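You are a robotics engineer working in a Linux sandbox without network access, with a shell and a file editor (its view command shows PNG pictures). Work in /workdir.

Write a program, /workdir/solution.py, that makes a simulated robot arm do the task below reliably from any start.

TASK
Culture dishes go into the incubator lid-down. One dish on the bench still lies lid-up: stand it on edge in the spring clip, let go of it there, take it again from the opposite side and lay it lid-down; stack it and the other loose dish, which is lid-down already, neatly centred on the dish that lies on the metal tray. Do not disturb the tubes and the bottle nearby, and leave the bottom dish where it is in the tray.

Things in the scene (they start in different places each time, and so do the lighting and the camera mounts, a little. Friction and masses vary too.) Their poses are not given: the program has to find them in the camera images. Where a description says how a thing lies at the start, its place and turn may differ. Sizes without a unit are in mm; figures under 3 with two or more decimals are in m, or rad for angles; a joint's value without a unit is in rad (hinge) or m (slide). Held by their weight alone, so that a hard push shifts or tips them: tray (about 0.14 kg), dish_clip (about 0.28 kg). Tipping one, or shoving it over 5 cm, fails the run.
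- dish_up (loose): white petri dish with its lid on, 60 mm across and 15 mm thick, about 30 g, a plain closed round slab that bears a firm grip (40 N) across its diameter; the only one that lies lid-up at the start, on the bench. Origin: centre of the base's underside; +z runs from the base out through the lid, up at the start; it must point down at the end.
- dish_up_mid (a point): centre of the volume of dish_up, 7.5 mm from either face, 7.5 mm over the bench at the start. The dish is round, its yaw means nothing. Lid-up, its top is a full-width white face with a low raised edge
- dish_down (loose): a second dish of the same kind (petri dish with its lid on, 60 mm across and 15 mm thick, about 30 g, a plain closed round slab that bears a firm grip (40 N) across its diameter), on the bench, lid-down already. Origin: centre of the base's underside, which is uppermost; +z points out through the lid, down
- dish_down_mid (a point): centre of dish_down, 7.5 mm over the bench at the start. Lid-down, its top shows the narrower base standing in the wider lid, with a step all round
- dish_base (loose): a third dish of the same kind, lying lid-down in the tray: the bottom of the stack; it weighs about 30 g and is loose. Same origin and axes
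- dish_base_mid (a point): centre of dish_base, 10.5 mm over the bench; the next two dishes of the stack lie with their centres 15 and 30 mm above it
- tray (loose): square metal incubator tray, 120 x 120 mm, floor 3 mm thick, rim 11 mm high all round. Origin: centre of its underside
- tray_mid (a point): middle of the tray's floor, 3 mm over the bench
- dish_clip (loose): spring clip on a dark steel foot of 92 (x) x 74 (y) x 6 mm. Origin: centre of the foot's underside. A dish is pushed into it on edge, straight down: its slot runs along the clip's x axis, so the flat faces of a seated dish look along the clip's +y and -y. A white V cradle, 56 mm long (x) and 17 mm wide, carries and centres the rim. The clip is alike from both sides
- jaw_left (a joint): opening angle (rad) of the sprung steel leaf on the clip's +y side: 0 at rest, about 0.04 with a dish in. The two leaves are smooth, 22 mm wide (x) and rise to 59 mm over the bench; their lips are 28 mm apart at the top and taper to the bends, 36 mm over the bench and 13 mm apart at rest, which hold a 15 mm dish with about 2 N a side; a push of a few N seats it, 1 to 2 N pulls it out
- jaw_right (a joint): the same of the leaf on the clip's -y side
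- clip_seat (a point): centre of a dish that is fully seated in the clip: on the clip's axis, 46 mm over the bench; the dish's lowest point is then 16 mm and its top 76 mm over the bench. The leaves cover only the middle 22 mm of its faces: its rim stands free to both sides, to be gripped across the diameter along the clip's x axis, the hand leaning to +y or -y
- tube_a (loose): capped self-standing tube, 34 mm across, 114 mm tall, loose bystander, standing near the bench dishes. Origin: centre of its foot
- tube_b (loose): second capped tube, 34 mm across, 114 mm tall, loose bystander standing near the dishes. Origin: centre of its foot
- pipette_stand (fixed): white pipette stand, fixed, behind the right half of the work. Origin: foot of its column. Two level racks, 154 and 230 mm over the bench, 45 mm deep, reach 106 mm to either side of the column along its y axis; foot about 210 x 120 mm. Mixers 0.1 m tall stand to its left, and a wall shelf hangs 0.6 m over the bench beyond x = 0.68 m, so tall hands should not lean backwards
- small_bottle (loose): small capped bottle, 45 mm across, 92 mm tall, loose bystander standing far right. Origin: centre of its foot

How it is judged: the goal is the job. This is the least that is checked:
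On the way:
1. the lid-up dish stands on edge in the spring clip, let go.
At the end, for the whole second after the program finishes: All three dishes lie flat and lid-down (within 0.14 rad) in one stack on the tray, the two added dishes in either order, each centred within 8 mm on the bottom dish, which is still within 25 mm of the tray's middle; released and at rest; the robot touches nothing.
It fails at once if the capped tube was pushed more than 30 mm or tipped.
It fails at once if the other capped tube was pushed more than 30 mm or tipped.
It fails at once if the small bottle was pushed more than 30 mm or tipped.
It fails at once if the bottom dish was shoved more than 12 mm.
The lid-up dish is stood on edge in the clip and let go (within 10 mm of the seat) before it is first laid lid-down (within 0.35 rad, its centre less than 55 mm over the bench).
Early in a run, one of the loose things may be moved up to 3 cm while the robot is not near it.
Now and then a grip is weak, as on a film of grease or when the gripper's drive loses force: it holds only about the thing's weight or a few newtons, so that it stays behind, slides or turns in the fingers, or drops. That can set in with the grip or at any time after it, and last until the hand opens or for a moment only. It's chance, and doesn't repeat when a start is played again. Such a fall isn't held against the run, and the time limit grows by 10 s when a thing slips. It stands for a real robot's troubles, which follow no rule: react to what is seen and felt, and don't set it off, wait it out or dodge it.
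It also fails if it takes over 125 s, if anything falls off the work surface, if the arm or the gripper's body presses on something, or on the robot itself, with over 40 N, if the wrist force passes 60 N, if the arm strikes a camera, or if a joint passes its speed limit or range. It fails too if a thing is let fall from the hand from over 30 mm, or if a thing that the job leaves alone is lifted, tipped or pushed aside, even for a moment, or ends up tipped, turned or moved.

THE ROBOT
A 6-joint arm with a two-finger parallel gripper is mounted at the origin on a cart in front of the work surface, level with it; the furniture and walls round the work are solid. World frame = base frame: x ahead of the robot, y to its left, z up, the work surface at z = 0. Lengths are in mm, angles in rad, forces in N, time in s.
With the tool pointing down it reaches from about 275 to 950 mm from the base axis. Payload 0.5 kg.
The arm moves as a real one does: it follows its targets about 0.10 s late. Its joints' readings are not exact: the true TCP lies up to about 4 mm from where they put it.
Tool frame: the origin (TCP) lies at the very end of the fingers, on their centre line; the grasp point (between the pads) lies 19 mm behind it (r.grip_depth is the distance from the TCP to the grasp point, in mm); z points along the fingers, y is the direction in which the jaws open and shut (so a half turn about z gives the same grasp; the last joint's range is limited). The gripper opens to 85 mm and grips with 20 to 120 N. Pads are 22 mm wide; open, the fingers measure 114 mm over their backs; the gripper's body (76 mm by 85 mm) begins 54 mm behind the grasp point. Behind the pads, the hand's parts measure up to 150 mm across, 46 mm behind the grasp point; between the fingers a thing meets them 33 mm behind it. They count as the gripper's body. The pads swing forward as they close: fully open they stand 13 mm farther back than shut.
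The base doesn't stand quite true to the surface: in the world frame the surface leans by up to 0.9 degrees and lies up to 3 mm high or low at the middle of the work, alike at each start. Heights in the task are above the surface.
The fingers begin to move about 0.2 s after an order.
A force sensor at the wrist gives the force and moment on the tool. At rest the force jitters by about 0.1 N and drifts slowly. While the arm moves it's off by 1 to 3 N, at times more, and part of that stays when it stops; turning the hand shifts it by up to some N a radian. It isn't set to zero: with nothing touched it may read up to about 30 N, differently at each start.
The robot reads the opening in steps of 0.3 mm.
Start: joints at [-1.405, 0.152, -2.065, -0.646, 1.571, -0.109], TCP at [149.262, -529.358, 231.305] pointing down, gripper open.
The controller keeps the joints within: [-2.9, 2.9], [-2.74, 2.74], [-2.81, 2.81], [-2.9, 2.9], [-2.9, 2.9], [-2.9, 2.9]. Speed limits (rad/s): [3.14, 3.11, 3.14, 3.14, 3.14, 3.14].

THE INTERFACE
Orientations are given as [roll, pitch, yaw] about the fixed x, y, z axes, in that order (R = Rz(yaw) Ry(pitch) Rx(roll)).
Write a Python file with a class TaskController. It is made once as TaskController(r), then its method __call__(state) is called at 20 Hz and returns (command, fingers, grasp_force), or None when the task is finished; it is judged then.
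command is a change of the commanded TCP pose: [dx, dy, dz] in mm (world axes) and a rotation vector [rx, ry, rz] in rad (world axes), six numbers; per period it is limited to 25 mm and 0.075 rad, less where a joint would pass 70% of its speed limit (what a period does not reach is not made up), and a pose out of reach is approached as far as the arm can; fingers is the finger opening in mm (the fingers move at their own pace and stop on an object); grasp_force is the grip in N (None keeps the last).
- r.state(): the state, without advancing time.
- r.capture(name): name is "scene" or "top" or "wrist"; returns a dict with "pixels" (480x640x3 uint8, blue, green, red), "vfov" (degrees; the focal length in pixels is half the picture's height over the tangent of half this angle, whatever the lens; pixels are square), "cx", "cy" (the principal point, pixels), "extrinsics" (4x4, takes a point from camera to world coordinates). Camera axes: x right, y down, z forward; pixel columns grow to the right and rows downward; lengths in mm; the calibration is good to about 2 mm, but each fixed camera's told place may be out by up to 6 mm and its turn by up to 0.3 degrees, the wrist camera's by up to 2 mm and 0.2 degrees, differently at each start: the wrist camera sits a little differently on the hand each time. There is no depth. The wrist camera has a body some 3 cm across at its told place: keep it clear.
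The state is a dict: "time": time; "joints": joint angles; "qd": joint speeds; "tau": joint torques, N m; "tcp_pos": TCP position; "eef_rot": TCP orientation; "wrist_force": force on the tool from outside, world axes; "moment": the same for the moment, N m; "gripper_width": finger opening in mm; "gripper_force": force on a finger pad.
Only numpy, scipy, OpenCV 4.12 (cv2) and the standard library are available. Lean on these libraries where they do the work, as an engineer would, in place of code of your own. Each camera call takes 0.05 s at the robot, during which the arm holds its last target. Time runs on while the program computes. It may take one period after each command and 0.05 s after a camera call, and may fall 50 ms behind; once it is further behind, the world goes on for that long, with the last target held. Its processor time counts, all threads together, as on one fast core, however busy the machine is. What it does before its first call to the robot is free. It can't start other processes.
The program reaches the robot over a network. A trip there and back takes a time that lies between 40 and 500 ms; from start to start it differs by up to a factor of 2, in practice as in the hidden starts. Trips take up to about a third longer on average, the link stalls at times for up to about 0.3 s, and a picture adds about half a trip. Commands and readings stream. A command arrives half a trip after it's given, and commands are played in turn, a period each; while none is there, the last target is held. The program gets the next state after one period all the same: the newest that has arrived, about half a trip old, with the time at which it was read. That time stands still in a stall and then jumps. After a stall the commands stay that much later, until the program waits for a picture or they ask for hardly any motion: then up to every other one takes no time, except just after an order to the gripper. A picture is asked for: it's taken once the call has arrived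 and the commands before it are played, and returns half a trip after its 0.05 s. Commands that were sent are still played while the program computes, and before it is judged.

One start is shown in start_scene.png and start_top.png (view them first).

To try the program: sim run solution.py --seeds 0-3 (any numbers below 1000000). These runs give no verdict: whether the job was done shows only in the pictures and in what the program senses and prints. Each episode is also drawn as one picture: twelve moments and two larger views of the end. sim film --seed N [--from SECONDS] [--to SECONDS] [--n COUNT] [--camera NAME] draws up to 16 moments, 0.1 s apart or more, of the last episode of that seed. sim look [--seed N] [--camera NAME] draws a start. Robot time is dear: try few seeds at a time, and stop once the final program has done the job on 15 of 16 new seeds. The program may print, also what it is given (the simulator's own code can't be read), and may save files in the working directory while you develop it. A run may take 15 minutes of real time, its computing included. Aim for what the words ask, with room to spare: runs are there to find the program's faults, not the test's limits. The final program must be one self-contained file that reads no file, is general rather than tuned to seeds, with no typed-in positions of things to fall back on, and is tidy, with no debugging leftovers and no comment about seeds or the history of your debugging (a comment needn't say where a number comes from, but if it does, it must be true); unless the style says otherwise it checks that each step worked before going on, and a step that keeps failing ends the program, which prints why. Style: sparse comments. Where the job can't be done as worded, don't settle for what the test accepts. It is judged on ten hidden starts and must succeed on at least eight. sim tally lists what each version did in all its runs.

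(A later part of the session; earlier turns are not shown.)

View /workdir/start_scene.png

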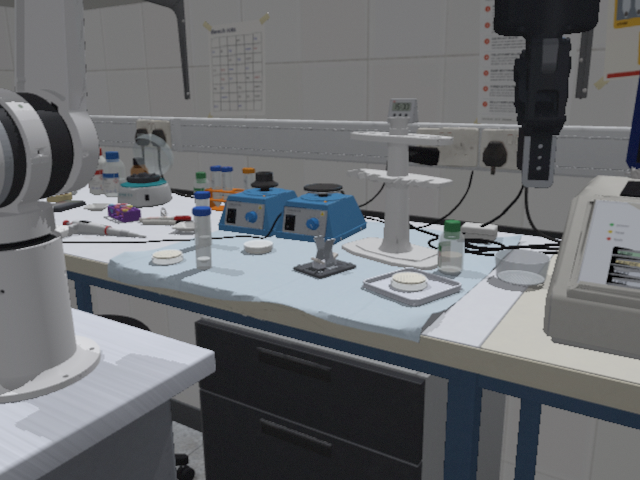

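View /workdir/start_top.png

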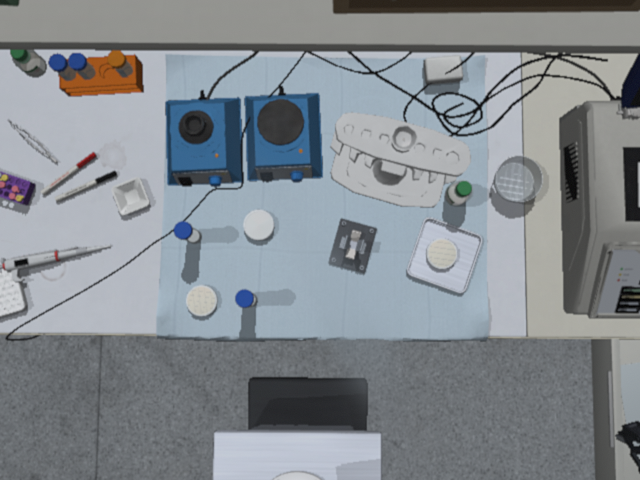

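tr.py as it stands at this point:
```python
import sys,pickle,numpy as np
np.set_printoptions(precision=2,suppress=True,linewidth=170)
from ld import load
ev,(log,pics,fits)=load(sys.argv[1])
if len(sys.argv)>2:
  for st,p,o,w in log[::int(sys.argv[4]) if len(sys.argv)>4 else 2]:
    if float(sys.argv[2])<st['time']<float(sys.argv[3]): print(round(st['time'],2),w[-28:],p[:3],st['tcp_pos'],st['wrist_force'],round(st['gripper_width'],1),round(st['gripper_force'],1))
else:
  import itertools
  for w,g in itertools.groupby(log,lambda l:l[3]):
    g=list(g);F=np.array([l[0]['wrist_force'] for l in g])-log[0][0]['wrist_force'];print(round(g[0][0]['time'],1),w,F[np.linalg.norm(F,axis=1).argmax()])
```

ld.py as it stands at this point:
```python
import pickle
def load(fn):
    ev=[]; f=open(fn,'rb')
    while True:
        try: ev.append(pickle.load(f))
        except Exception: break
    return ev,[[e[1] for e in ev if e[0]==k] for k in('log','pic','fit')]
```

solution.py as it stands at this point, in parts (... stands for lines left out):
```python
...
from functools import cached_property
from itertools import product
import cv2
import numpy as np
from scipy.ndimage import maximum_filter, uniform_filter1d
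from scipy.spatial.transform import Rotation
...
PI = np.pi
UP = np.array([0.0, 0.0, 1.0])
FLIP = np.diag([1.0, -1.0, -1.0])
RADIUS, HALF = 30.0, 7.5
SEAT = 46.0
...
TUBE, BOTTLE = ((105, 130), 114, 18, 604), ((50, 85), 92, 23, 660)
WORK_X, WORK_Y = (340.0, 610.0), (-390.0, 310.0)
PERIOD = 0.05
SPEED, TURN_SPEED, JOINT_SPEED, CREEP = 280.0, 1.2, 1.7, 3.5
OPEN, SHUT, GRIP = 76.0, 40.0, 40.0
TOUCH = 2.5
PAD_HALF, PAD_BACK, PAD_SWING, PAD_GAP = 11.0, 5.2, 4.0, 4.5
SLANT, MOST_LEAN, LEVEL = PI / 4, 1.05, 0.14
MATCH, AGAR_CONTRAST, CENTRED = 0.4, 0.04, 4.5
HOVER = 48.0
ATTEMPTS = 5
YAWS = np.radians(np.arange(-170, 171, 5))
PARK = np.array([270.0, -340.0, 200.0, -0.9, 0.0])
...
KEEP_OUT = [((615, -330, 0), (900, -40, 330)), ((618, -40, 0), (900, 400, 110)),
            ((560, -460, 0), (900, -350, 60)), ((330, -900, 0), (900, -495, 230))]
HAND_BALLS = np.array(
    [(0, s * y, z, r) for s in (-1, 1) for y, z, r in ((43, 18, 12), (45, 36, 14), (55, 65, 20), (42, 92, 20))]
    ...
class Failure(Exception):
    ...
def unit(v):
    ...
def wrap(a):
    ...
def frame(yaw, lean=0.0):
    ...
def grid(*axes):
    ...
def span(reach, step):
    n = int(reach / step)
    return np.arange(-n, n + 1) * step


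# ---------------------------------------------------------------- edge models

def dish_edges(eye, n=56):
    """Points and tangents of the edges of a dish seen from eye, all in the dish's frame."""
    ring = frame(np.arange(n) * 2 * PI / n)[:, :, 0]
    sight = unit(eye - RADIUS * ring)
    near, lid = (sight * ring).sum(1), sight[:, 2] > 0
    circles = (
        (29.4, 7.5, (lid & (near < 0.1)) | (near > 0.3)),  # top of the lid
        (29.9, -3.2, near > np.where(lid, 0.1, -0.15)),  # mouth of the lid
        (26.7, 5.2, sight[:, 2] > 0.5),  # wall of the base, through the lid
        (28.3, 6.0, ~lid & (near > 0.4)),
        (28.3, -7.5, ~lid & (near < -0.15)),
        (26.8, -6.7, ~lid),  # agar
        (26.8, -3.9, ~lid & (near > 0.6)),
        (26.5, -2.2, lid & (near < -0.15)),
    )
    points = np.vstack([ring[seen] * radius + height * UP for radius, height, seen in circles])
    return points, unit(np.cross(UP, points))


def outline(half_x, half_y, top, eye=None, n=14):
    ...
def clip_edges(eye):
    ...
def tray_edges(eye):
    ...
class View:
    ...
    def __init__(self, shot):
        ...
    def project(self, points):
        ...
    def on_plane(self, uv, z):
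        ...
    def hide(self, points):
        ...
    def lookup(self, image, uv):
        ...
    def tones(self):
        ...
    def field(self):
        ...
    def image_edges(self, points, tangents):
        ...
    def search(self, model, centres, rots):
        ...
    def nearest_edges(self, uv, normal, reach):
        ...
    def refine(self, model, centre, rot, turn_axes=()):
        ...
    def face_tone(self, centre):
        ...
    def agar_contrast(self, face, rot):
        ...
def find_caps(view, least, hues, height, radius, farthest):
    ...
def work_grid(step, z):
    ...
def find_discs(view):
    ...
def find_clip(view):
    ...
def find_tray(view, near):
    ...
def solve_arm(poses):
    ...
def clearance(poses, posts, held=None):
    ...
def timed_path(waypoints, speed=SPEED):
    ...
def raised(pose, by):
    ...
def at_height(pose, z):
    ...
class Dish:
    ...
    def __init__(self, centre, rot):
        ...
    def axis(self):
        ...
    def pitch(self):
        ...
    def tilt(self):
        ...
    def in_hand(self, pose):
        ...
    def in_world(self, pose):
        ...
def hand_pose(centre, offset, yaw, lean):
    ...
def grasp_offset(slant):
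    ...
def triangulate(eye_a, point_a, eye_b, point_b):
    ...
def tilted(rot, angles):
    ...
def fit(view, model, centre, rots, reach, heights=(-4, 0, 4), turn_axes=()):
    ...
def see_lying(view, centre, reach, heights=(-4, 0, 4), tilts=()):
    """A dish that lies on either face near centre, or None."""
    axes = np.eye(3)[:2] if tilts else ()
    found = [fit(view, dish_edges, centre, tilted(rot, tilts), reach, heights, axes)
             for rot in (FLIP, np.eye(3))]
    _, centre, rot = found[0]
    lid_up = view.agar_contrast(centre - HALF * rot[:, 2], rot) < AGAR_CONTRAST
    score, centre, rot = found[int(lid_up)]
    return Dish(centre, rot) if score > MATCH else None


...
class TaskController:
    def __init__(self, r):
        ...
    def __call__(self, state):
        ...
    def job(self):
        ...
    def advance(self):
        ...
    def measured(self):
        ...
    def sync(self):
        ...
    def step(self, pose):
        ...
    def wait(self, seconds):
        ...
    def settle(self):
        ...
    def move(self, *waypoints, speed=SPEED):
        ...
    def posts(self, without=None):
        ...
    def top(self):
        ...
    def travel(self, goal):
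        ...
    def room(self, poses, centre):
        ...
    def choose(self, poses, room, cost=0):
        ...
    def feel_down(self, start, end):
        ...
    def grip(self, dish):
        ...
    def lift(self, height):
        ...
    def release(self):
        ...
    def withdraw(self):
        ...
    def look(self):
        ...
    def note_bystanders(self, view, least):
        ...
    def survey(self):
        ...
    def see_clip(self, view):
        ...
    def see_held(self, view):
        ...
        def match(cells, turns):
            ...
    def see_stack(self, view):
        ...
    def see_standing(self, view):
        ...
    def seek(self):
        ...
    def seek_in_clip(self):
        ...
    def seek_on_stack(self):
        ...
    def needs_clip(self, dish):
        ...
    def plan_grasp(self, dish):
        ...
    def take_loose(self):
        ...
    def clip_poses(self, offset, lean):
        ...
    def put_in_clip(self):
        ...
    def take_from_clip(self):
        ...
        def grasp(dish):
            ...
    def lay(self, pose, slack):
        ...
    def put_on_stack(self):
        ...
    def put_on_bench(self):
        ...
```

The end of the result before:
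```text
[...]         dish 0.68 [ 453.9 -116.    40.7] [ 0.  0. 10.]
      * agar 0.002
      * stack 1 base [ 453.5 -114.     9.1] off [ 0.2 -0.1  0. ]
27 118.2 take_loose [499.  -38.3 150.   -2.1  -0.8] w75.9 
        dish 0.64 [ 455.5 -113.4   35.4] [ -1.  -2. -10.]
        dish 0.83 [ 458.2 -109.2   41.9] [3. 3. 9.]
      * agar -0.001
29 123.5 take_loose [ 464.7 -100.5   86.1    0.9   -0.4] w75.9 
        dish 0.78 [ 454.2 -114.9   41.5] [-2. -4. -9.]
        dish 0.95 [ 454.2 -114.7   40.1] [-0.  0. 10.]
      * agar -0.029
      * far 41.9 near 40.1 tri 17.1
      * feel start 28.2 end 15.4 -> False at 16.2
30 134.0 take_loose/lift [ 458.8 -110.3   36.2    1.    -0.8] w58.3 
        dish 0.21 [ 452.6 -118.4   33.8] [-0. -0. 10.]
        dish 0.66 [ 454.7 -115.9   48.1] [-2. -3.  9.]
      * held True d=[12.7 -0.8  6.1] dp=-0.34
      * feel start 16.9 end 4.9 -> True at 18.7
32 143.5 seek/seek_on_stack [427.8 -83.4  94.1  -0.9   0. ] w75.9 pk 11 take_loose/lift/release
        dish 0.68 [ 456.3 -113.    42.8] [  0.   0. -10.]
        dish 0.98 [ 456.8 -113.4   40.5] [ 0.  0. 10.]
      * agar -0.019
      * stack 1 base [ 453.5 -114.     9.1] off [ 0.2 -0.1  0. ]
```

```bash
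cd /workdir; f=d/run_1799219842_635.pkl; python3 tr.py $f 7.7 15 3; python3 tr.py $f 74 78 3; cat > crop.py <<'E'
import sys,numpy as np,cv2
from solution import *
import solution
from ld import load
out=[]
for a in sys.argv[1:]:
    if a.endswith('pkl'): ev,(log,pics,fits)=load(a); continue
    i=int(a); v=View(pics[i]); f=[x for x in fits if x[0]==i and x[1]=='dish_edges']; s,c,R=max([x[2] for x in f],key=lambda x:x[0])
    o=v.project(c).astype(int)-105; M=np.float32([[3,0,-3*o[0]],[0,3,-3*o[1]]])
    im=cv2.warpAffine(cv2.convertScaleAbs(v.pixels,alpha=1.25),M,(630,630),flags=cv2.INTER_CUBIC)
    for q in (v.project(dish_edges((v.eye-c)@R)[0]@R.T+c)-o)*3: cv2.circle(im,tuple(np.int32(q*16)),18,(0,0,255),-1,cv2.LINE_AA,4)
    cv2.putText(im,f"{i} {s:.2f}",(5,20),0,.7,(0,255,255),2); out.append(im)
while len(out)%3: out.append(out[0]*0)
cv2.imwrite('m.png',np.vstack([np.hstack(out[i:i+3]) for i in range(0,len(out),3)]))
E
python3 crop.py $f 16 17 19 20 24 25 d/run_1799219842_142.pkl 12 13 9
```

View /workdir/m.png

```text
7.85 take_loose/feel_down/move [434.58 215.22  42.37] [434.33 215.59  43.13] [ 8.52 -0.47  0.16] 75.9 0.0
8.0 take_loose/feel_down/move [434.6  215.23  35.15] [434.32 215.58  43.13] [ 8.47 -0.4   0.26] 75.9 0.0
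8.15 take_loose/feel_down/move [434.63 215.24  24.16] [434.59 215.61  43.34] [ 8.43 -0.56  0.11] 75.9 0.0
8.28 take_loose/feel_down/move [434.66 215.25  16.94] [435.84 216.03  42.85] [8.42 0.01 1.21] 75.9 0.0
8.45 take_loose/feel_down/move [434.66 215.26  15.3 ] [435.4  215.86  31.98] [ 8.56 -0.51  0.65] 75.9 0.0
8.59 take_loose/feel_down/settle [434.66 215.26  15.3 ] [434.3  215.44  20.42] [ 8.97 -0.16  0.37] 75.9 0.0
8.75 take_loose/feel_down/settle [434.66 215.26  15.3 ] [434.15 215.39  14.66] [ 8.31  0.12 -0.  ] 75.9 0.0
8.89 take_loose/feel_down [434.66 215.26  15.18] [434.65 215.59  14.68] [8.6  0.01 0.17] 75.9 0.0
9.05 take_loose/feel_down [434.66 215.26  14.24] [434.67 215.59  14.69] [8.29 0.13 0.17] 75.9 0.0
9.18 take_loose/feel_down [434.66 215.26  11.98] [434.67 215.58  14.68] [ 8.37 -0.11  0.16] 75.9 0.0
9.34 take_loose/feel_down [434.66 215.26   8.9 ] [434.87 215.68  14.86] [ 8.09 -0.02  0.27] 75.9 0.0
9.5 take_loose/feel_down [434.66 215.26   5.7 ] [434.93 215.66  13.89] [ 8.8  -0.73  1.09] 75.9 0.0
9.63 take_loose/feel_down [434.66 215.26   2.62] [434.86 215.63  11.22] [ 8.29 -0.08  0.64] 75.9 0.0
9.79 take_loose/feel_down [434.66 215.26   0.37] [434.7  215.6    7.59] [8.28 0.09 0.42] 75.9 0.0
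9.95 take_loose/feel_down [434.66 215.26  -0.58] [434.65 215.57   4.15] [ 8.69 -0.43  0.9 ] 75.9 0.0
10.1 take_loose/feel_down [434.66 215.26  -0.7 ] [434.63 215.58   1.25] [8.91 0.14 0.15] 75.9 0.0
10.25 take_loose/feel_down [434.66 215.26  -1.22] [434.59 215.56  -0.63] [ 8.56 -0.75  0.1 ] 75.9 0.0
10.4 take_loose/feel_down [434.66 215.26  -1.75] [434.66 215.59  -1.13] [ 8.45 -0.49  0.04] 75.9 0.0
10.54 take_loose/feel_down [434.66 215.26  -2.27] [434.8  215.63  -1.09] [ 8.41 -0.28  0.64] 75.9 0.0
10.7 take_loose/feel_down [434.66 215.26  -2.8 ] [434.72 215.59  -1.79] [ 8.65 -0.5   0.11] 75.9 0.0
10.85 take_loose/feel_down [434.66 215.26  -3.32] [434.68 215.57  -2.4 ] [ 8.73 -0.28  0.15] 75.9 0.0
11.0 take_loose/feel_down [434.66 215.26  -3.85] [434.67 215.58  -2.91] [ 8.87 -0.32  0.31] 75.9 0.0
11.14 take_loose/feel_down [434.66 215.26  -4.37] [434.7  215.59  -3.38] [ 8.79 -0.38  0.07] 75.9 0.0
11.29 take_loose/feel_down [434.66 215.26  -4.9 ] [434.67 215.59  -3.92] [ 8.3  -0.27  0.18] 75.9 0.0
11.45 take_loose/feel_down [434.66 215.26  -5.42] [434.68 215.59  -4.48] [ 8.22 -0.04  0.14] 75.9 0.0
11.59 take_loose/move [434.66 215.26  -5.58] [434.66 215.58  -5.  ] [ 8.26 -0.29  0.03] 75.9 0.0
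11.74 take_loose/move [434.66 215.26  -4.56] [434.67 215.59  -5.49] [ 8.41  0.01 -0.03] 75.9 0.0
11.9 take_loose/move [434.66 215.26  -2.84] [434.67 215.59  -6.05] [ 8.52 -0.32  0.07] 75.9 0.0
12.04 take_loose/move [434.66 215.26  -1.81] [434.64 215.58  -6.15] [ 8.46 -0.12  0.02] 75.9 0.0
12.2 take_loose/grip [434.66 215.26  -1.7 ] [434.47 215.51  -6.22] [ 8.07 -0.32  0.05] 75.9 0.0
12.35 take_loose/grip [434.66 215.26  -1.7 ] [434.77 215.64  -4.26] [ 8.65 -0.14  0.32] 75.9 0.0
12.5 take_loose/grip [434.66 215.26  -1.7 ] [435.49 215.87  -2.23] [ 8.56 -0.31  0.36] 75.9 0.0
12.64 take_loose/grip [434.66 215.26  -1.7 ] [435.49 215.89  -2.02] [ 8.64 -0.22  0.03] 75.9 0.0
12.8 take_loose/grip [434.66 215.26  -1.7 ] [435.89 216.    -1.59] [ 7.   -1.25 13.04] 57.9 41.9
12.95 take_loose/grip [434.66 215.26  -1.7 ] [435.78 216.    -1.44] [ 8.69 -0.19  0.89] 57.9 42.6
13.09 take_loose/lift/move [434.66 215.26  -1.36] [435.65 215.95  -1.55] [ 8.47  0.05 -0.04] 59.2 8.3
13.25 take_loose/lift/move [434.66 215.26   1.3 ] [435.65 215.92  -1.56] [ 8.53 -0.08  0.12] 59.5 2.6
13.4 take_loose/lift/move [434.66 215.26   7.3 ] [435.19 215.8   -1.74] [ 8.59 -0.13  0.52] 59.5 2.7
13.55 take_loose/lift/move [434.66 215.26  13.3 ] [434.52 215.56  -1.67] [ 8.42 -0.06 -0.52] 59.5 2.6
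13.69 take_loose/lift/move [434.66 215.26  15.96] [434.27 215.46   1.42] [ 8.14 -0.48  0.12] 59.5 2.0
13.85 take_loose/lift/move [434.66 215.26  16.3 ] [434.7  215.62   8.68] [ 8.46 -1.21 -0.29] 58.9 2.5
14.0 withdraw/release [434.66 215.26  16.3 ] [435.15 215.74  14.51] [8.18 0.14 0.72] 40.3 0.0
14.15 withdraw/release [434.66 215.26  16.3 ] [434.88 215.67  16.03] [ 8.17 -0.07  0.29] 40.0 0.0
14.29 withdraw/release [434.66 215.26  16.3 ] [434.69 215.6   15.92] [ 8.63 -0.04  0.05] 40.0 0.0
14.45 withdraw/release [434.66 215.26  16.3 ] [434.68 215.58  15.91] [ 8.43 -0.    0.06] 40.0 0.0
14.6 withdraw/release [434.66 215.26  16.3 ] [434.67 215.6   15.91] [ 8.26 -0.04  0.11] 57.9 0.0
14.73 withdraw/move [434.66 215.26  17.87] [434.69 215.6   15.92] [8.42 0.13 0.38] 75.6 0.0
14.9 withdraw/move [434.66 215.26  30.05] [434.66 215.61  15.9 ] [ 8.2  -0.15  0.01] 75.9 0.0
74.08 take_from_clip/move [ 470.8  -284.11   38.9 ] [ 472.68 -284.27   67.38] [ 7.91  0.15 -0.76] 75.9 0.0
74.22 take_from_clip/move [ 470.8  -284.11   33.9 ] [ 472.96 -285.35   57.15] [ 8.95 -0.14 -0.28] 75.9 0.0
74.38 take_from_clip/move [ 470.8  -284.11   32.79] [ 472.1  -284.53   44.89] [ 8.49  0.15 -0.38] 75.9 0.0
74.53 take_from_clip/settle [ 470.8  -284.11   32.79] [ 471.55 -283.9    36.38] [ 8.6  -0.44  0.1 ] 75.9 0.0
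74.67 take_from_clip/settle [ 470.8  -284.11   32.79] [ 471.53 -283.9    33.35] [ 9.47 -0.37  0.32] 75.9 0.0
74.83 take_from_clip/grip [ 470.8  -284.11   32.79] [ 471.63 -284.01   33.  ] [ 8.71 -0.36  0.95] 75.9 0.0
74.98 take_from_clip/grip [ 470.8  -284.11   32.79] [ 471.64 -284.04   32.99] [ 8.8  -0.5   0.82] 75.9 0.0
75.12 take_from_clip/grip [ 470.8  -284.11   32.79] [ 471.66 -284.03   33.02] [ 8.85 -0.54  0.67] 75.9 0.0
75.28 take_from_clip/grip [ 470.8  -284.11   32.79] [ 471.64 -284.01   33.  ] [ 8.94 -0.38  0.7 ] 70.1 0.0
75.43 take_from_clip/grip [ 470.8  -284.11   32.79] [ 471.64 -284.05   33.03] [ 8.37 -0.92  7.32] 56.7 41.3
75.58 take_from_clip/grip [ 470.8  -284.11   32.79] [ 471.65 -284.05   33.04] [ 8.37 -1.01  7.41] 56.7 41.3
75.73 take_from_clip/lift/move [ 470.8  -284.11   33.77] [ 471.66 -284.08   33.04] [ 8.38 -0.92  7.36] 56.7 41.3
75.88 take_from_clip/lift/move [ 470.8  -284.11   38.19] [ 471.66 -284.06   33.05] [ 8.44 -0.84  7.42] 56.7 41.3
76.03 take_from_clip/lift/move [ 470.8  -284.11   46.63] [ 471.64 -284.06   33.02] [ 8.45 -0.94  7.32] 56.7 41.3
76.18 take_from_clip/lift/move [ 470.8  -284.11   56.85] [ 471.62 -284.03   33.03] [ 9.16 -1.4   6.56] 56.7 41.3
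76.33 take_from_clip/lift/move [ 470.8  -284.11   67.16] [ 470.34 -282.78   36.73] [ 9.7  -0.97 -1.88] 56.4 42.4
76.48 take_from_clip/lift/move [ 470.8  -284.11   77.08] [ 470.43 -282.87   47.83] [ 8.4  -0.64 -1.39] 56.4 42.4
76.62 take_from_clip/lift/move [ 470.8  -284.11   84.35] [ 470.07 -282.44   58.41] [ 8.87  0.53 -0.4 ] 56.4 42.5
76.78 take_from_clip/lift/move [ 470.8  -284.11   87.39] [ 470.16 -282.54   69.49] [ 8.89 -0.66  0.63] 56.4 42.5
76.93 take_from_clip/lift/move [ 470.8  -284.11   87.79] [ 471.03 -283.54   79.52] [ 9.21 -0.28  0.13] 56.4 42.5
77.07 ake_from_clip/lift/look/wait [ 470.8  -284.11   87.79] [ 471.31 -283.87   85.3 ] [9.03 0.51 0.57] 56.4 42.5
77.23 ake_from_clip/lift/look/wait [ 470.8  -284.11   87.79] [ 471.31 -283.86   87.56] [ 8.72 -0.22  0.11] 56.4 42.5
77.82 rom_clip/lift/feel_down/move [ 470.8  -284.11   86.07] [ 471.32 -283.75   87.61] [ 8.46 -0.2  -0.08] 56.4 42.5
77.97 rom_clip/lift/feel_down/move [ 470.8  -284.11   78.36] [ 471.54 -283.99   87.77] [ 8.55 -0.53 -0.37] 56.4 42.5
```

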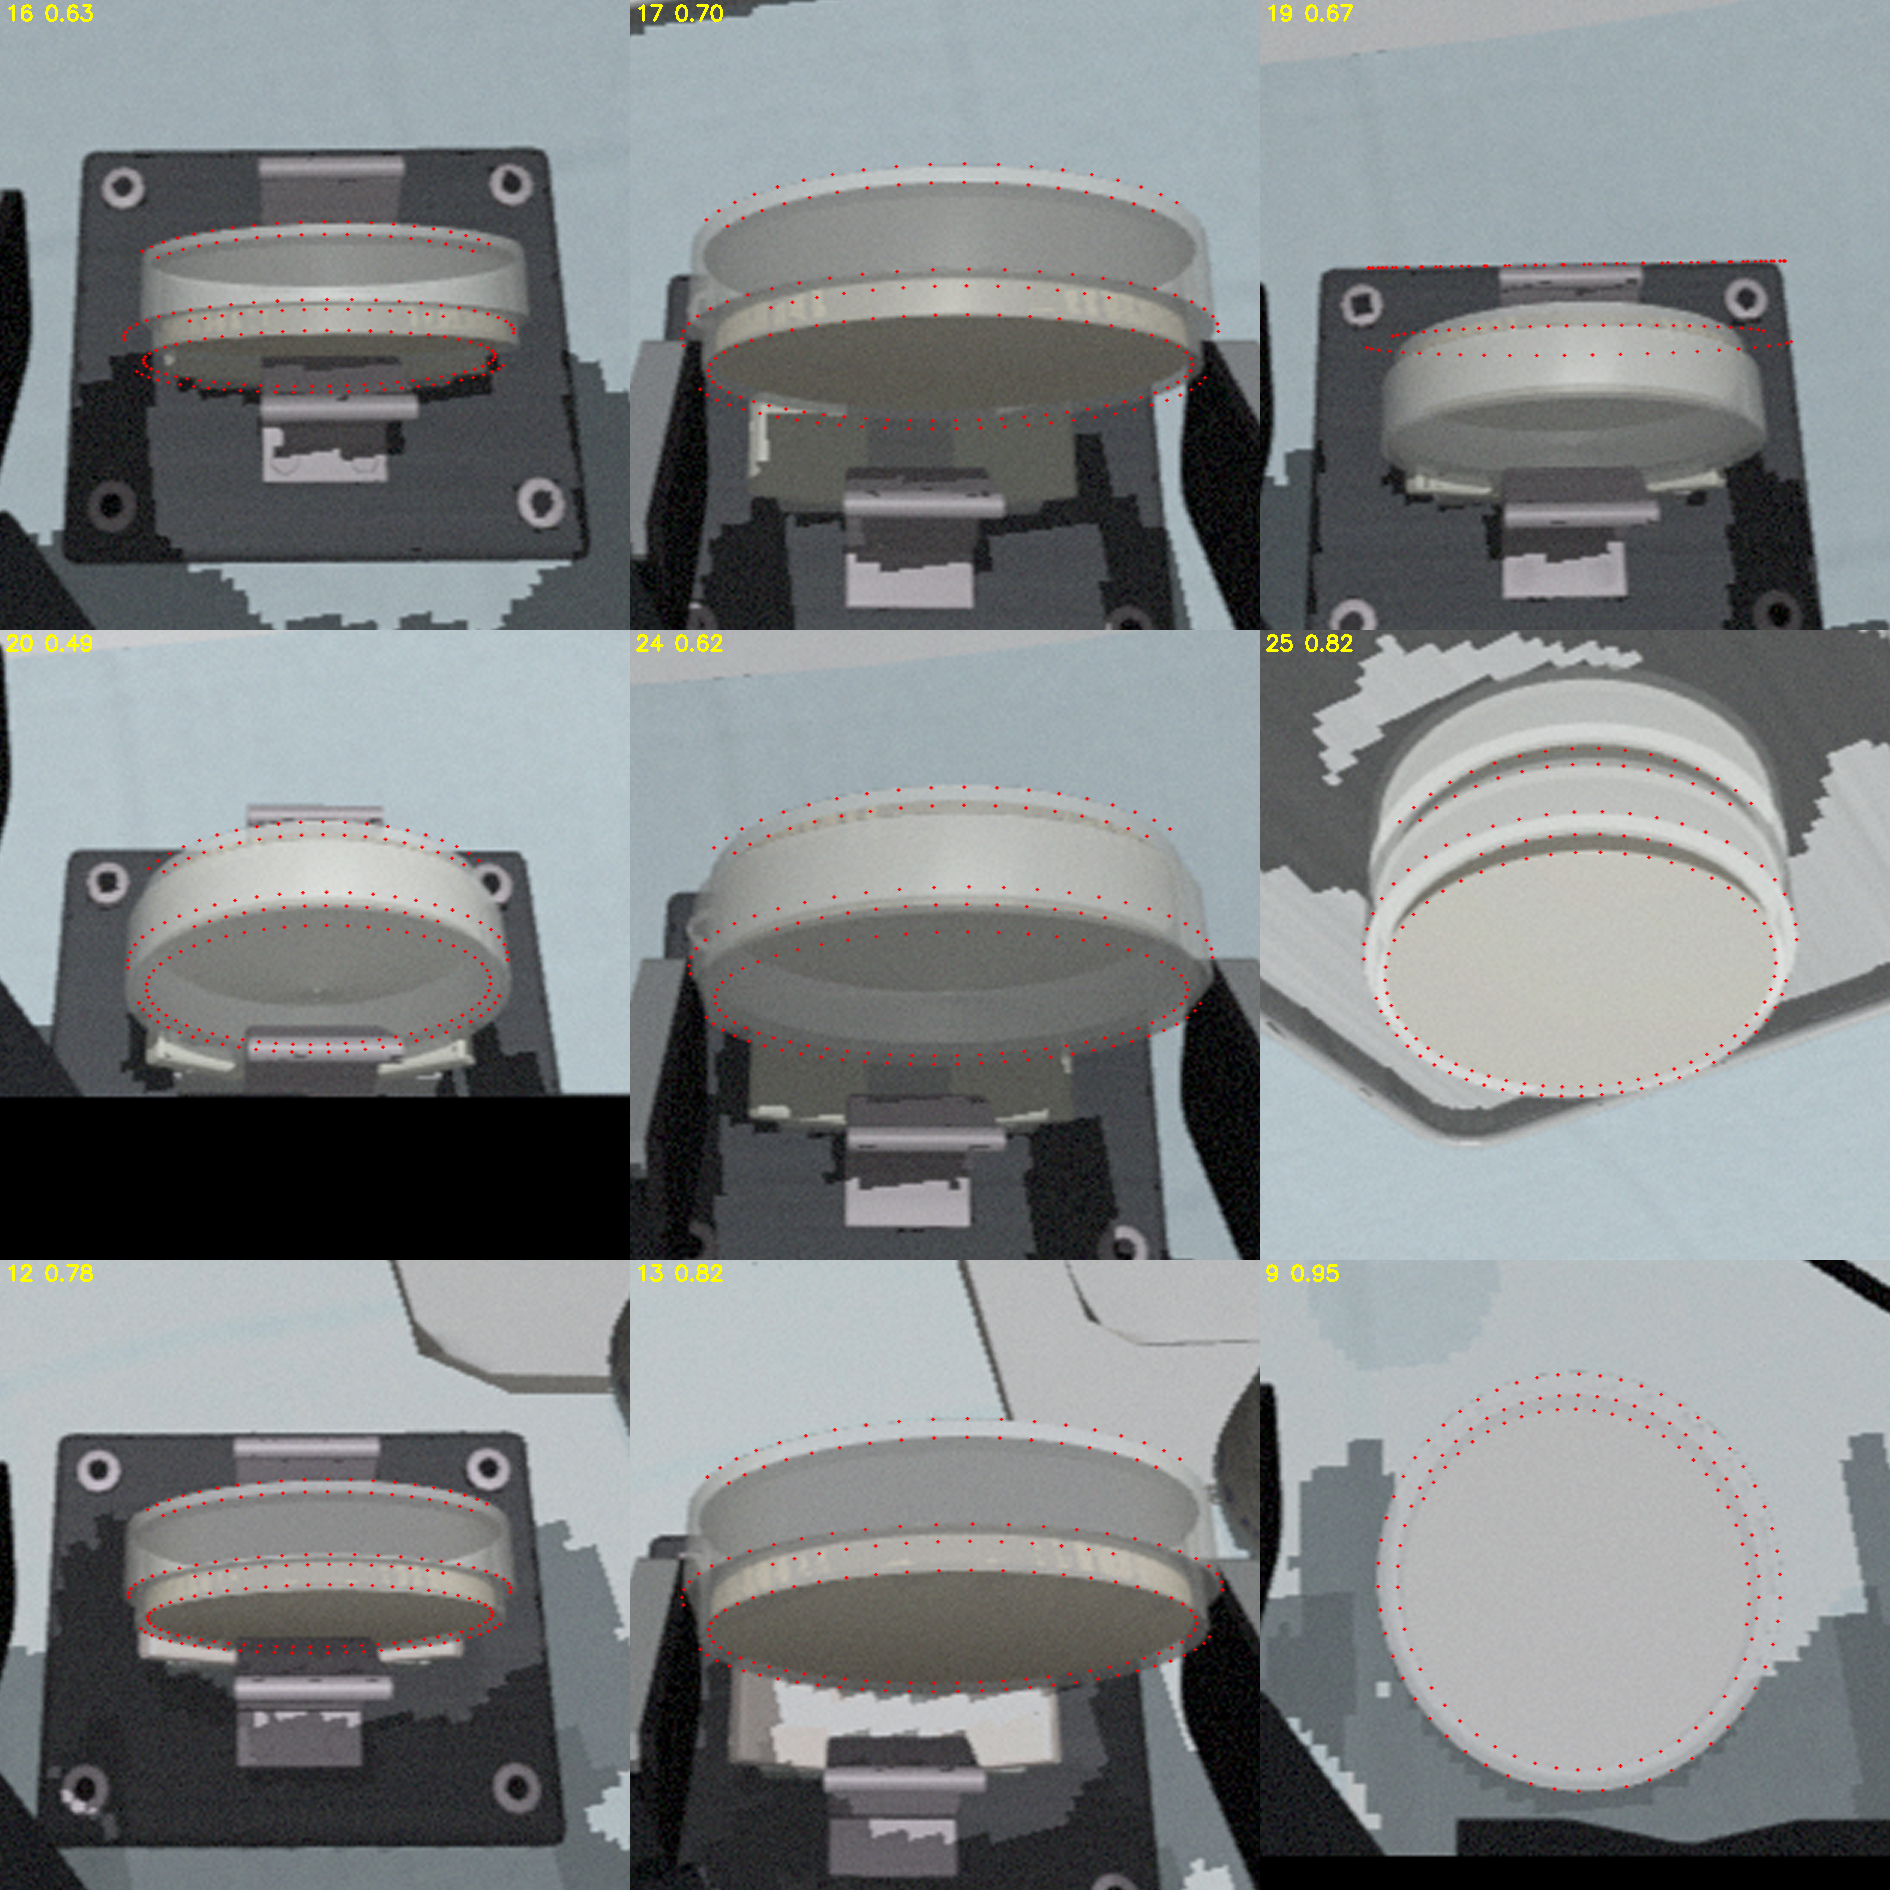

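```bash
cd /workdir; python3 tr.py d/run_1799219842_635.pkl 67.6 70.2 2; echo; python3 tr.py d/run_1799219842_142.pkl 43.6 46.5 2; python3 tr.py d/run_1799219842_142.pkl | awk '{print $1,$2}' | tr '\n' ';'
```

```text
67.65 put_in_clip/feel_down [ 473.79 -279.04   51.53] [ 474.24 -278.69   51.89] [ 7.93 -0.12  0.34] 57.6 42.5
67.74 put_in_clip/feel_down [ 473.79 -279.04   50.47] [ 474.24 -278.69   51.86] [ 8.   -0.02 -0.1 ] 57.6 42.5
67.83 put_in_clip/feel_down [ 473.79 -279.04   48.82] [ 474.25 -278.7    51.87] [ 7.89 -0.14  0.22] 57.6 42.5
67.95 put_in_clip/feel_down [ 473.79 -279.04   46.81] [ 474.29 -278.69   51.89] [ 7.98 -0.1  -0.32] 57.6 42.6
68.05 put_in_clip/feel_down [ 473.79 -279.04   44.68] [ 474.51 -278.76   51.99] [ 7.89  0.22 -0.02] 57.6 42.6
68.15 put_in_clip/feel_down [ 473.79 -279.04   42.54] [ 474.99 -278.96   51.4 ] [8.   0.59 1.76] 57.6 42.6
68.24 put_in_clip/feel_down [ 473.79 -279.04   40.44] [ 475.06 -278.98   49.77] [8.38 0.57 1.63] 57.6 42.6
68.35 put_in_clip/feel_down [ 473.79 -279.04   38.58] [ 474.82 -278.88   47.17] [8.58 0.64 1.78] 57.6 42.6
68.44 put_in_clip/feel_down [ 473.79 -279.04   37.21] [ 474.64 -278.82   44.98] [8.9  0.18 1.57] 57.6 42.7
68.53 put_in_clip/feel_down [ 473.79 -279.04   36.45] [ 474.53 -278.77   42.87] [8.44 1.06 0.92] 57.6 42.7
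68.65 put_in_clip/feel_down [ 473.79 -279.04   36.17] [ 474.48 -278.74   40.41] [8.77 1.02 0.9 ] 57.6 42.7
68.75 put_in_clip/feel_down [ 473.79 -279.04   36.14] [ 474.46 -278.73   38.51] [9.01 0.61 0.92] 57.6 42.7
68.84 put_in_clip/feel_down [ 473.79 -279.04   35.79] [ 474.46 -278.75   37.27] [8.75 0.62 2.89] 57.6 42.8
68.94 put_in_clip/feel_down/wait [ 473.79 -279.04   37.12] [ 474.65 -279.01   37.05] [7.9  0.26 4.96] 57.6 42.9
69.05 put_in_clip/feel_down/wait [ 473.79 -279.04   37.12] [ 474.77 -279.12   37.  ] [7.66 0.54 5.7 ] 57.6 42.9
69.13 put_in_clip/release [ 473.79 -279.04   37.12] [ 474.75 -279.12   36.97] [7.83 0.53 6.38] 57.6 43.0
69.25 put_in_clip/release [ 473.79 -279.04   37.12] [ 474.73 -279.1    36.87] [7.62 0.33 5.87] 57.6 43.0
69.35 put_in_clip/release [ 473.79 -279.04   37.12] [ 474.75 -279.11   36.88] [7.65 0.28 5.88] 57.6 43.0
69.45 put_in_clip/release [ 473.79 -279.04   37.12] [ 474.76 -279.12   36.88] [7.61 0.34 6.01] 57.6 43.0
69.55 put_in_clip/release [ 473.79 -279.04   37.12] [ 474.76 -279.11   36.89] [7.59 0.26 6.11] 57.6 43.0
69.63 put_in_clip/move [ 473.79 -279.04   37.45] [ 474.64 -278.94   36.51] [ 8.41 -0.66  0.36] 66.8 0.0
69.74 put_in_clip/move [ 473.79 -279.04   40.44] [ 474.55 -278.91   36.34] [ 8.78 -0.5   0.68] 75.9 0.0
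69.84 put_in_clip/move [ 473.79 -279.04   48.72] [ 474.51 -278.84   36.19] [ 8.71 -0.88  0.53] 75.9 0.0
69.95 put_in_clip/move [ 473.79 -279.04   62.31] [ 474.47 -278.82   36.11] [ 8.77 -0.33  0.84] 75.9 0.0
70.05 put_in_clip/move [ 473.79 -279.04   77.22] [ 474.43 -278.79   36.14] [ 8.97 -0.44  0.51] 75.9 0.0
70.15 put_in_clip/move [ 473.79 -279.04   88.49] [ 475.23 -279.1    39.26] [ 9.92 -0.52  0.13] 75.9 0.0

43.64 put_in_clip/feel_down [ 545.75 -311.76   46.3 ] [ 546.35 -311.54   52.  ] [  3.75 -22.36  -4.5 ] 57.6 42.8
43.75 put_in_clip/feel_down [ 545.75 -311.76   44.17] [ 546.4  -311.55   51.73] [  4.42 -22.75  -3.49] 57.6 42.8
43.84 put_in_clip/feel_down [ 545.75 -311.76   42.04] [ 546.24 -311.49   50.57] [  5.06 -22.99  -3.4 ] 57.6 42.8
43.94 put_in_clip/feel_down [ 545.75 -311.76   39.93] [ 546.26 -311.49   48.71] [  5.04 -22.82  -2.74] 57.6 42.8
44.04 put_in_clip/feel_down [ 545.75 -311.76   38.07] [ 546.23 -311.48   46.47] [  4.54 -21.9   -3.31] 57.6 42.8
44.15 put_in_clip/feel_down [ 545.75 -311.76   36.7 ] [ 546.16 -311.46   44.18] [  5.01 -22.87  -3.07] 57.6 42.8
44.23 put_in_clip/feel_down [ 545.75 -311.76   35.94] [ 546.22 -311.47   42.5 ] [  4.63 -22.79  -3.07] 57.6 42.8
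44.33 put_in_clip/feel_down [ 545.75 -311.76   35.67] [ 546.21 -311.45   40.36] [  4.54 -22.93  -2.57] 57.6 42.8
44.43 put_in_clip/feel_down [ 545.75 -311.76   35.64] [ 546.19 -311.46   38.43] [  4.62 -22.45  -3.4 ] 57.6 42.8
44.53 put_in_clip/feel_down [ 545.75 -311.76   35.29] [ 546.15 -311.46   36.97] [  4.54 -22.55  -3.28] 57.6 42.8
44.64 put_in_clip/feel_down [ 545.75 -311.76   34.94] [ 546.17 -311.47   36.14] [  4.62 -22.44  -2.93] 57.6 42.8
44.74 put_in_clip/feel_down [ 545.75 -311.76   34.59] [ 546.21 -311.47   35.97] [  4.49 -22.52  -3.2 ] 57.6 42.8
44.84 put_in_clip/feel_down [ 545.75 -311.76   34.24] [ 546.2  -311.46   35.93] [  4.39 -22.36  -3.27] 57.6 42.8
44.94 put_in_clip/feel_down [ 545.75 -311.76   33.89] [ 546.21 -311.51   35.78] [  4.27 -22.22  -2.82] 57.6 42.8
45.04 put_in_clip/feel_down [ 545.75 -311.76   33.54] [ 546.36 -311.55   35.5 ] [  3.33 -21.76  -1.91] 57.6 42.8
45.14 put_in_clip/feel_down/wait [ 545.75 -311.76   35.4 ] [ 546.47 -311.63   35.31] [  3.   -21.48  -0.28] 57.6 42.8
45.24 put_in_clip/feel_down/wait [ 545.75 -311.76   35.4 ] [ 546.6  -311.69   35.17] [  2.62 -21.26   0.88] 57.6 42.7
45.34 put_in_clip/release [ 545.75 -311.76   35.4 ] [ 546.71 -311.76   35.03] [  2.09 -21.13   1.71] 57.6 42.7
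45.44 put_in_clip/release [ 545.75 -311.76   35.4 ] [ 546.78 -311.79   34.96] [  2.1  -21.35   1.64] 57.6 42.7
45.53 put_in_clip/release [ 545.75 -311.76   35.4 ] [ 546.78 -311.79   34.97] [  2.02 -21.     1.86] 57.6 42.7
45.64 put_in_clip/release [ 545.75 -311.76   35.4 ] [ 546.78 -311.81   34.98] [  2.08 -21.13   1.85] 57.6 42.7
45.74 put_in_clip/release [ 545.75 -311.76   35.4 ] [ 546.79 -311.78   34.98] [  2.27 -21.16   1.75] 57.6 42.7
45.83 put_in_clip/move [ 545.75 -311.76   35.73] [ 546.57 -311.67   34.57] [  4.6  -22.95  -3.83] 67.1 0.0
45.94 put_in_clip/move [ 545.75 -311.76   38.72] [ 546.39 -311.6    34.32] [  4.67 -22.22  -3.97] 75.9 0.0
46.04 put_in_clip/move [ 545.75 -311.76   47.  ] [ 546.32 -311.56   34.21] [  4.35 -22.47  -4.11] 75.9 0.0
46.14 put_in_clip/move [ 545.75 -311.76   60.59] [ 546.28 -311.54   34.15] [  4.47 -22.59  -4.04] 75.9 0.0
46.24 put_in_clip/move [ 545.75 -311.76   75.51] [ 546.32 -311.56   34.63] [  4.69 -22.42  -4.11] 75.9 0.0
46.34 put_in_clip/move [ 545.75 -311.76   86.77] [ 546.99 -311.81   38.24] [  5.08 -23.29  -4.74] 75.9 0.0
46.44 put_in_clip/move [ 545.75 -311.76   92.08] [ 546.8  -311.76   46.46] [  5.41 -22.59  -4.69] 75.9 0.0
0.0 take_loose/travel/move;3.9 take_loose/settle;4.3 take_loose/look/wait;4.7 take_loose/travel/move;7.2 take_loose/look/wait;7.5 take_loose/feel_down/move;8.8 take_loose/feel_down/settle;9.2 take_loose/feel_down;11.8 take_loose/move;12.4 take_loose/grip;13.2 take_loose/lift/move;14.1 take_loose/lift/look/wait;14.4 put_on_stack/travel/move;17.2 put_on_stack/look/wait;17.5 put_on_stack/lay/move;18.7 put_on_stack/lay/feel_down/move;19.3 put_on_stack/lay/feel_down/settle;19.7 put_on_stack/lay/feel_down;22.3 put_on_stack/lay/feel_down/wait;22.4 put_on_stack/lay/release;23.0 put_on_stack/move;23.9 put_on_stack/look/wait;24.2 take_loose/travel/move;26.4 take_loose/settle;27.0 take_loose/look/wait;27.3 take_loose/travel/move;29.5 take_loose/look/wait;29.8 take_loose/feel_down/move;31.1 take_loose/feel_down/settle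;31.4 take_loose/feel_down;34.1 take_loose/move;34.7 take_loose/grip;35.6 take_loose/lift/move;36.4 take_loose/lift/look/wait;36.7 put_in_clip/travel/move;39.3 put_in_clip/look/wait;39.6 put_in_clip/move;42.0 put_in_clip/feel_down/move;42.9 put_in_clip/feel_down/settle;43.2 put_in_clip/feel_down;45.1 put_in_clip/feel_down/wait;45.3 put_in_clip/release;45.8 put_in_clip/move;46.6 take_from_clip/travel/move;48.5 take_from_clip/look/wait;48.8 take_from_clip/move;50.6 take_from_clip/settle;50.9 take_from_clip/grip;51.7 take_from_clip/lift/move;53.1 take_from_clip/lift/look/wait;53.4 put_on_stack/travel/move;55.7 put_on_stack/look/wait;56.0 put_on_stack/lay/move;57.1 put_on_stack/lay/feel_down/move;57.8 put_on_stack/lay/feel_down/settle;58.0 put_on_stack/lay/feel_down;60.7 put_on_stack/lay/feel_down/wait;60.9 put_on_stack/lay/release;61.4 put_on_stack/move;62.2 put_on_stack/look/wait;62.5 [;
```

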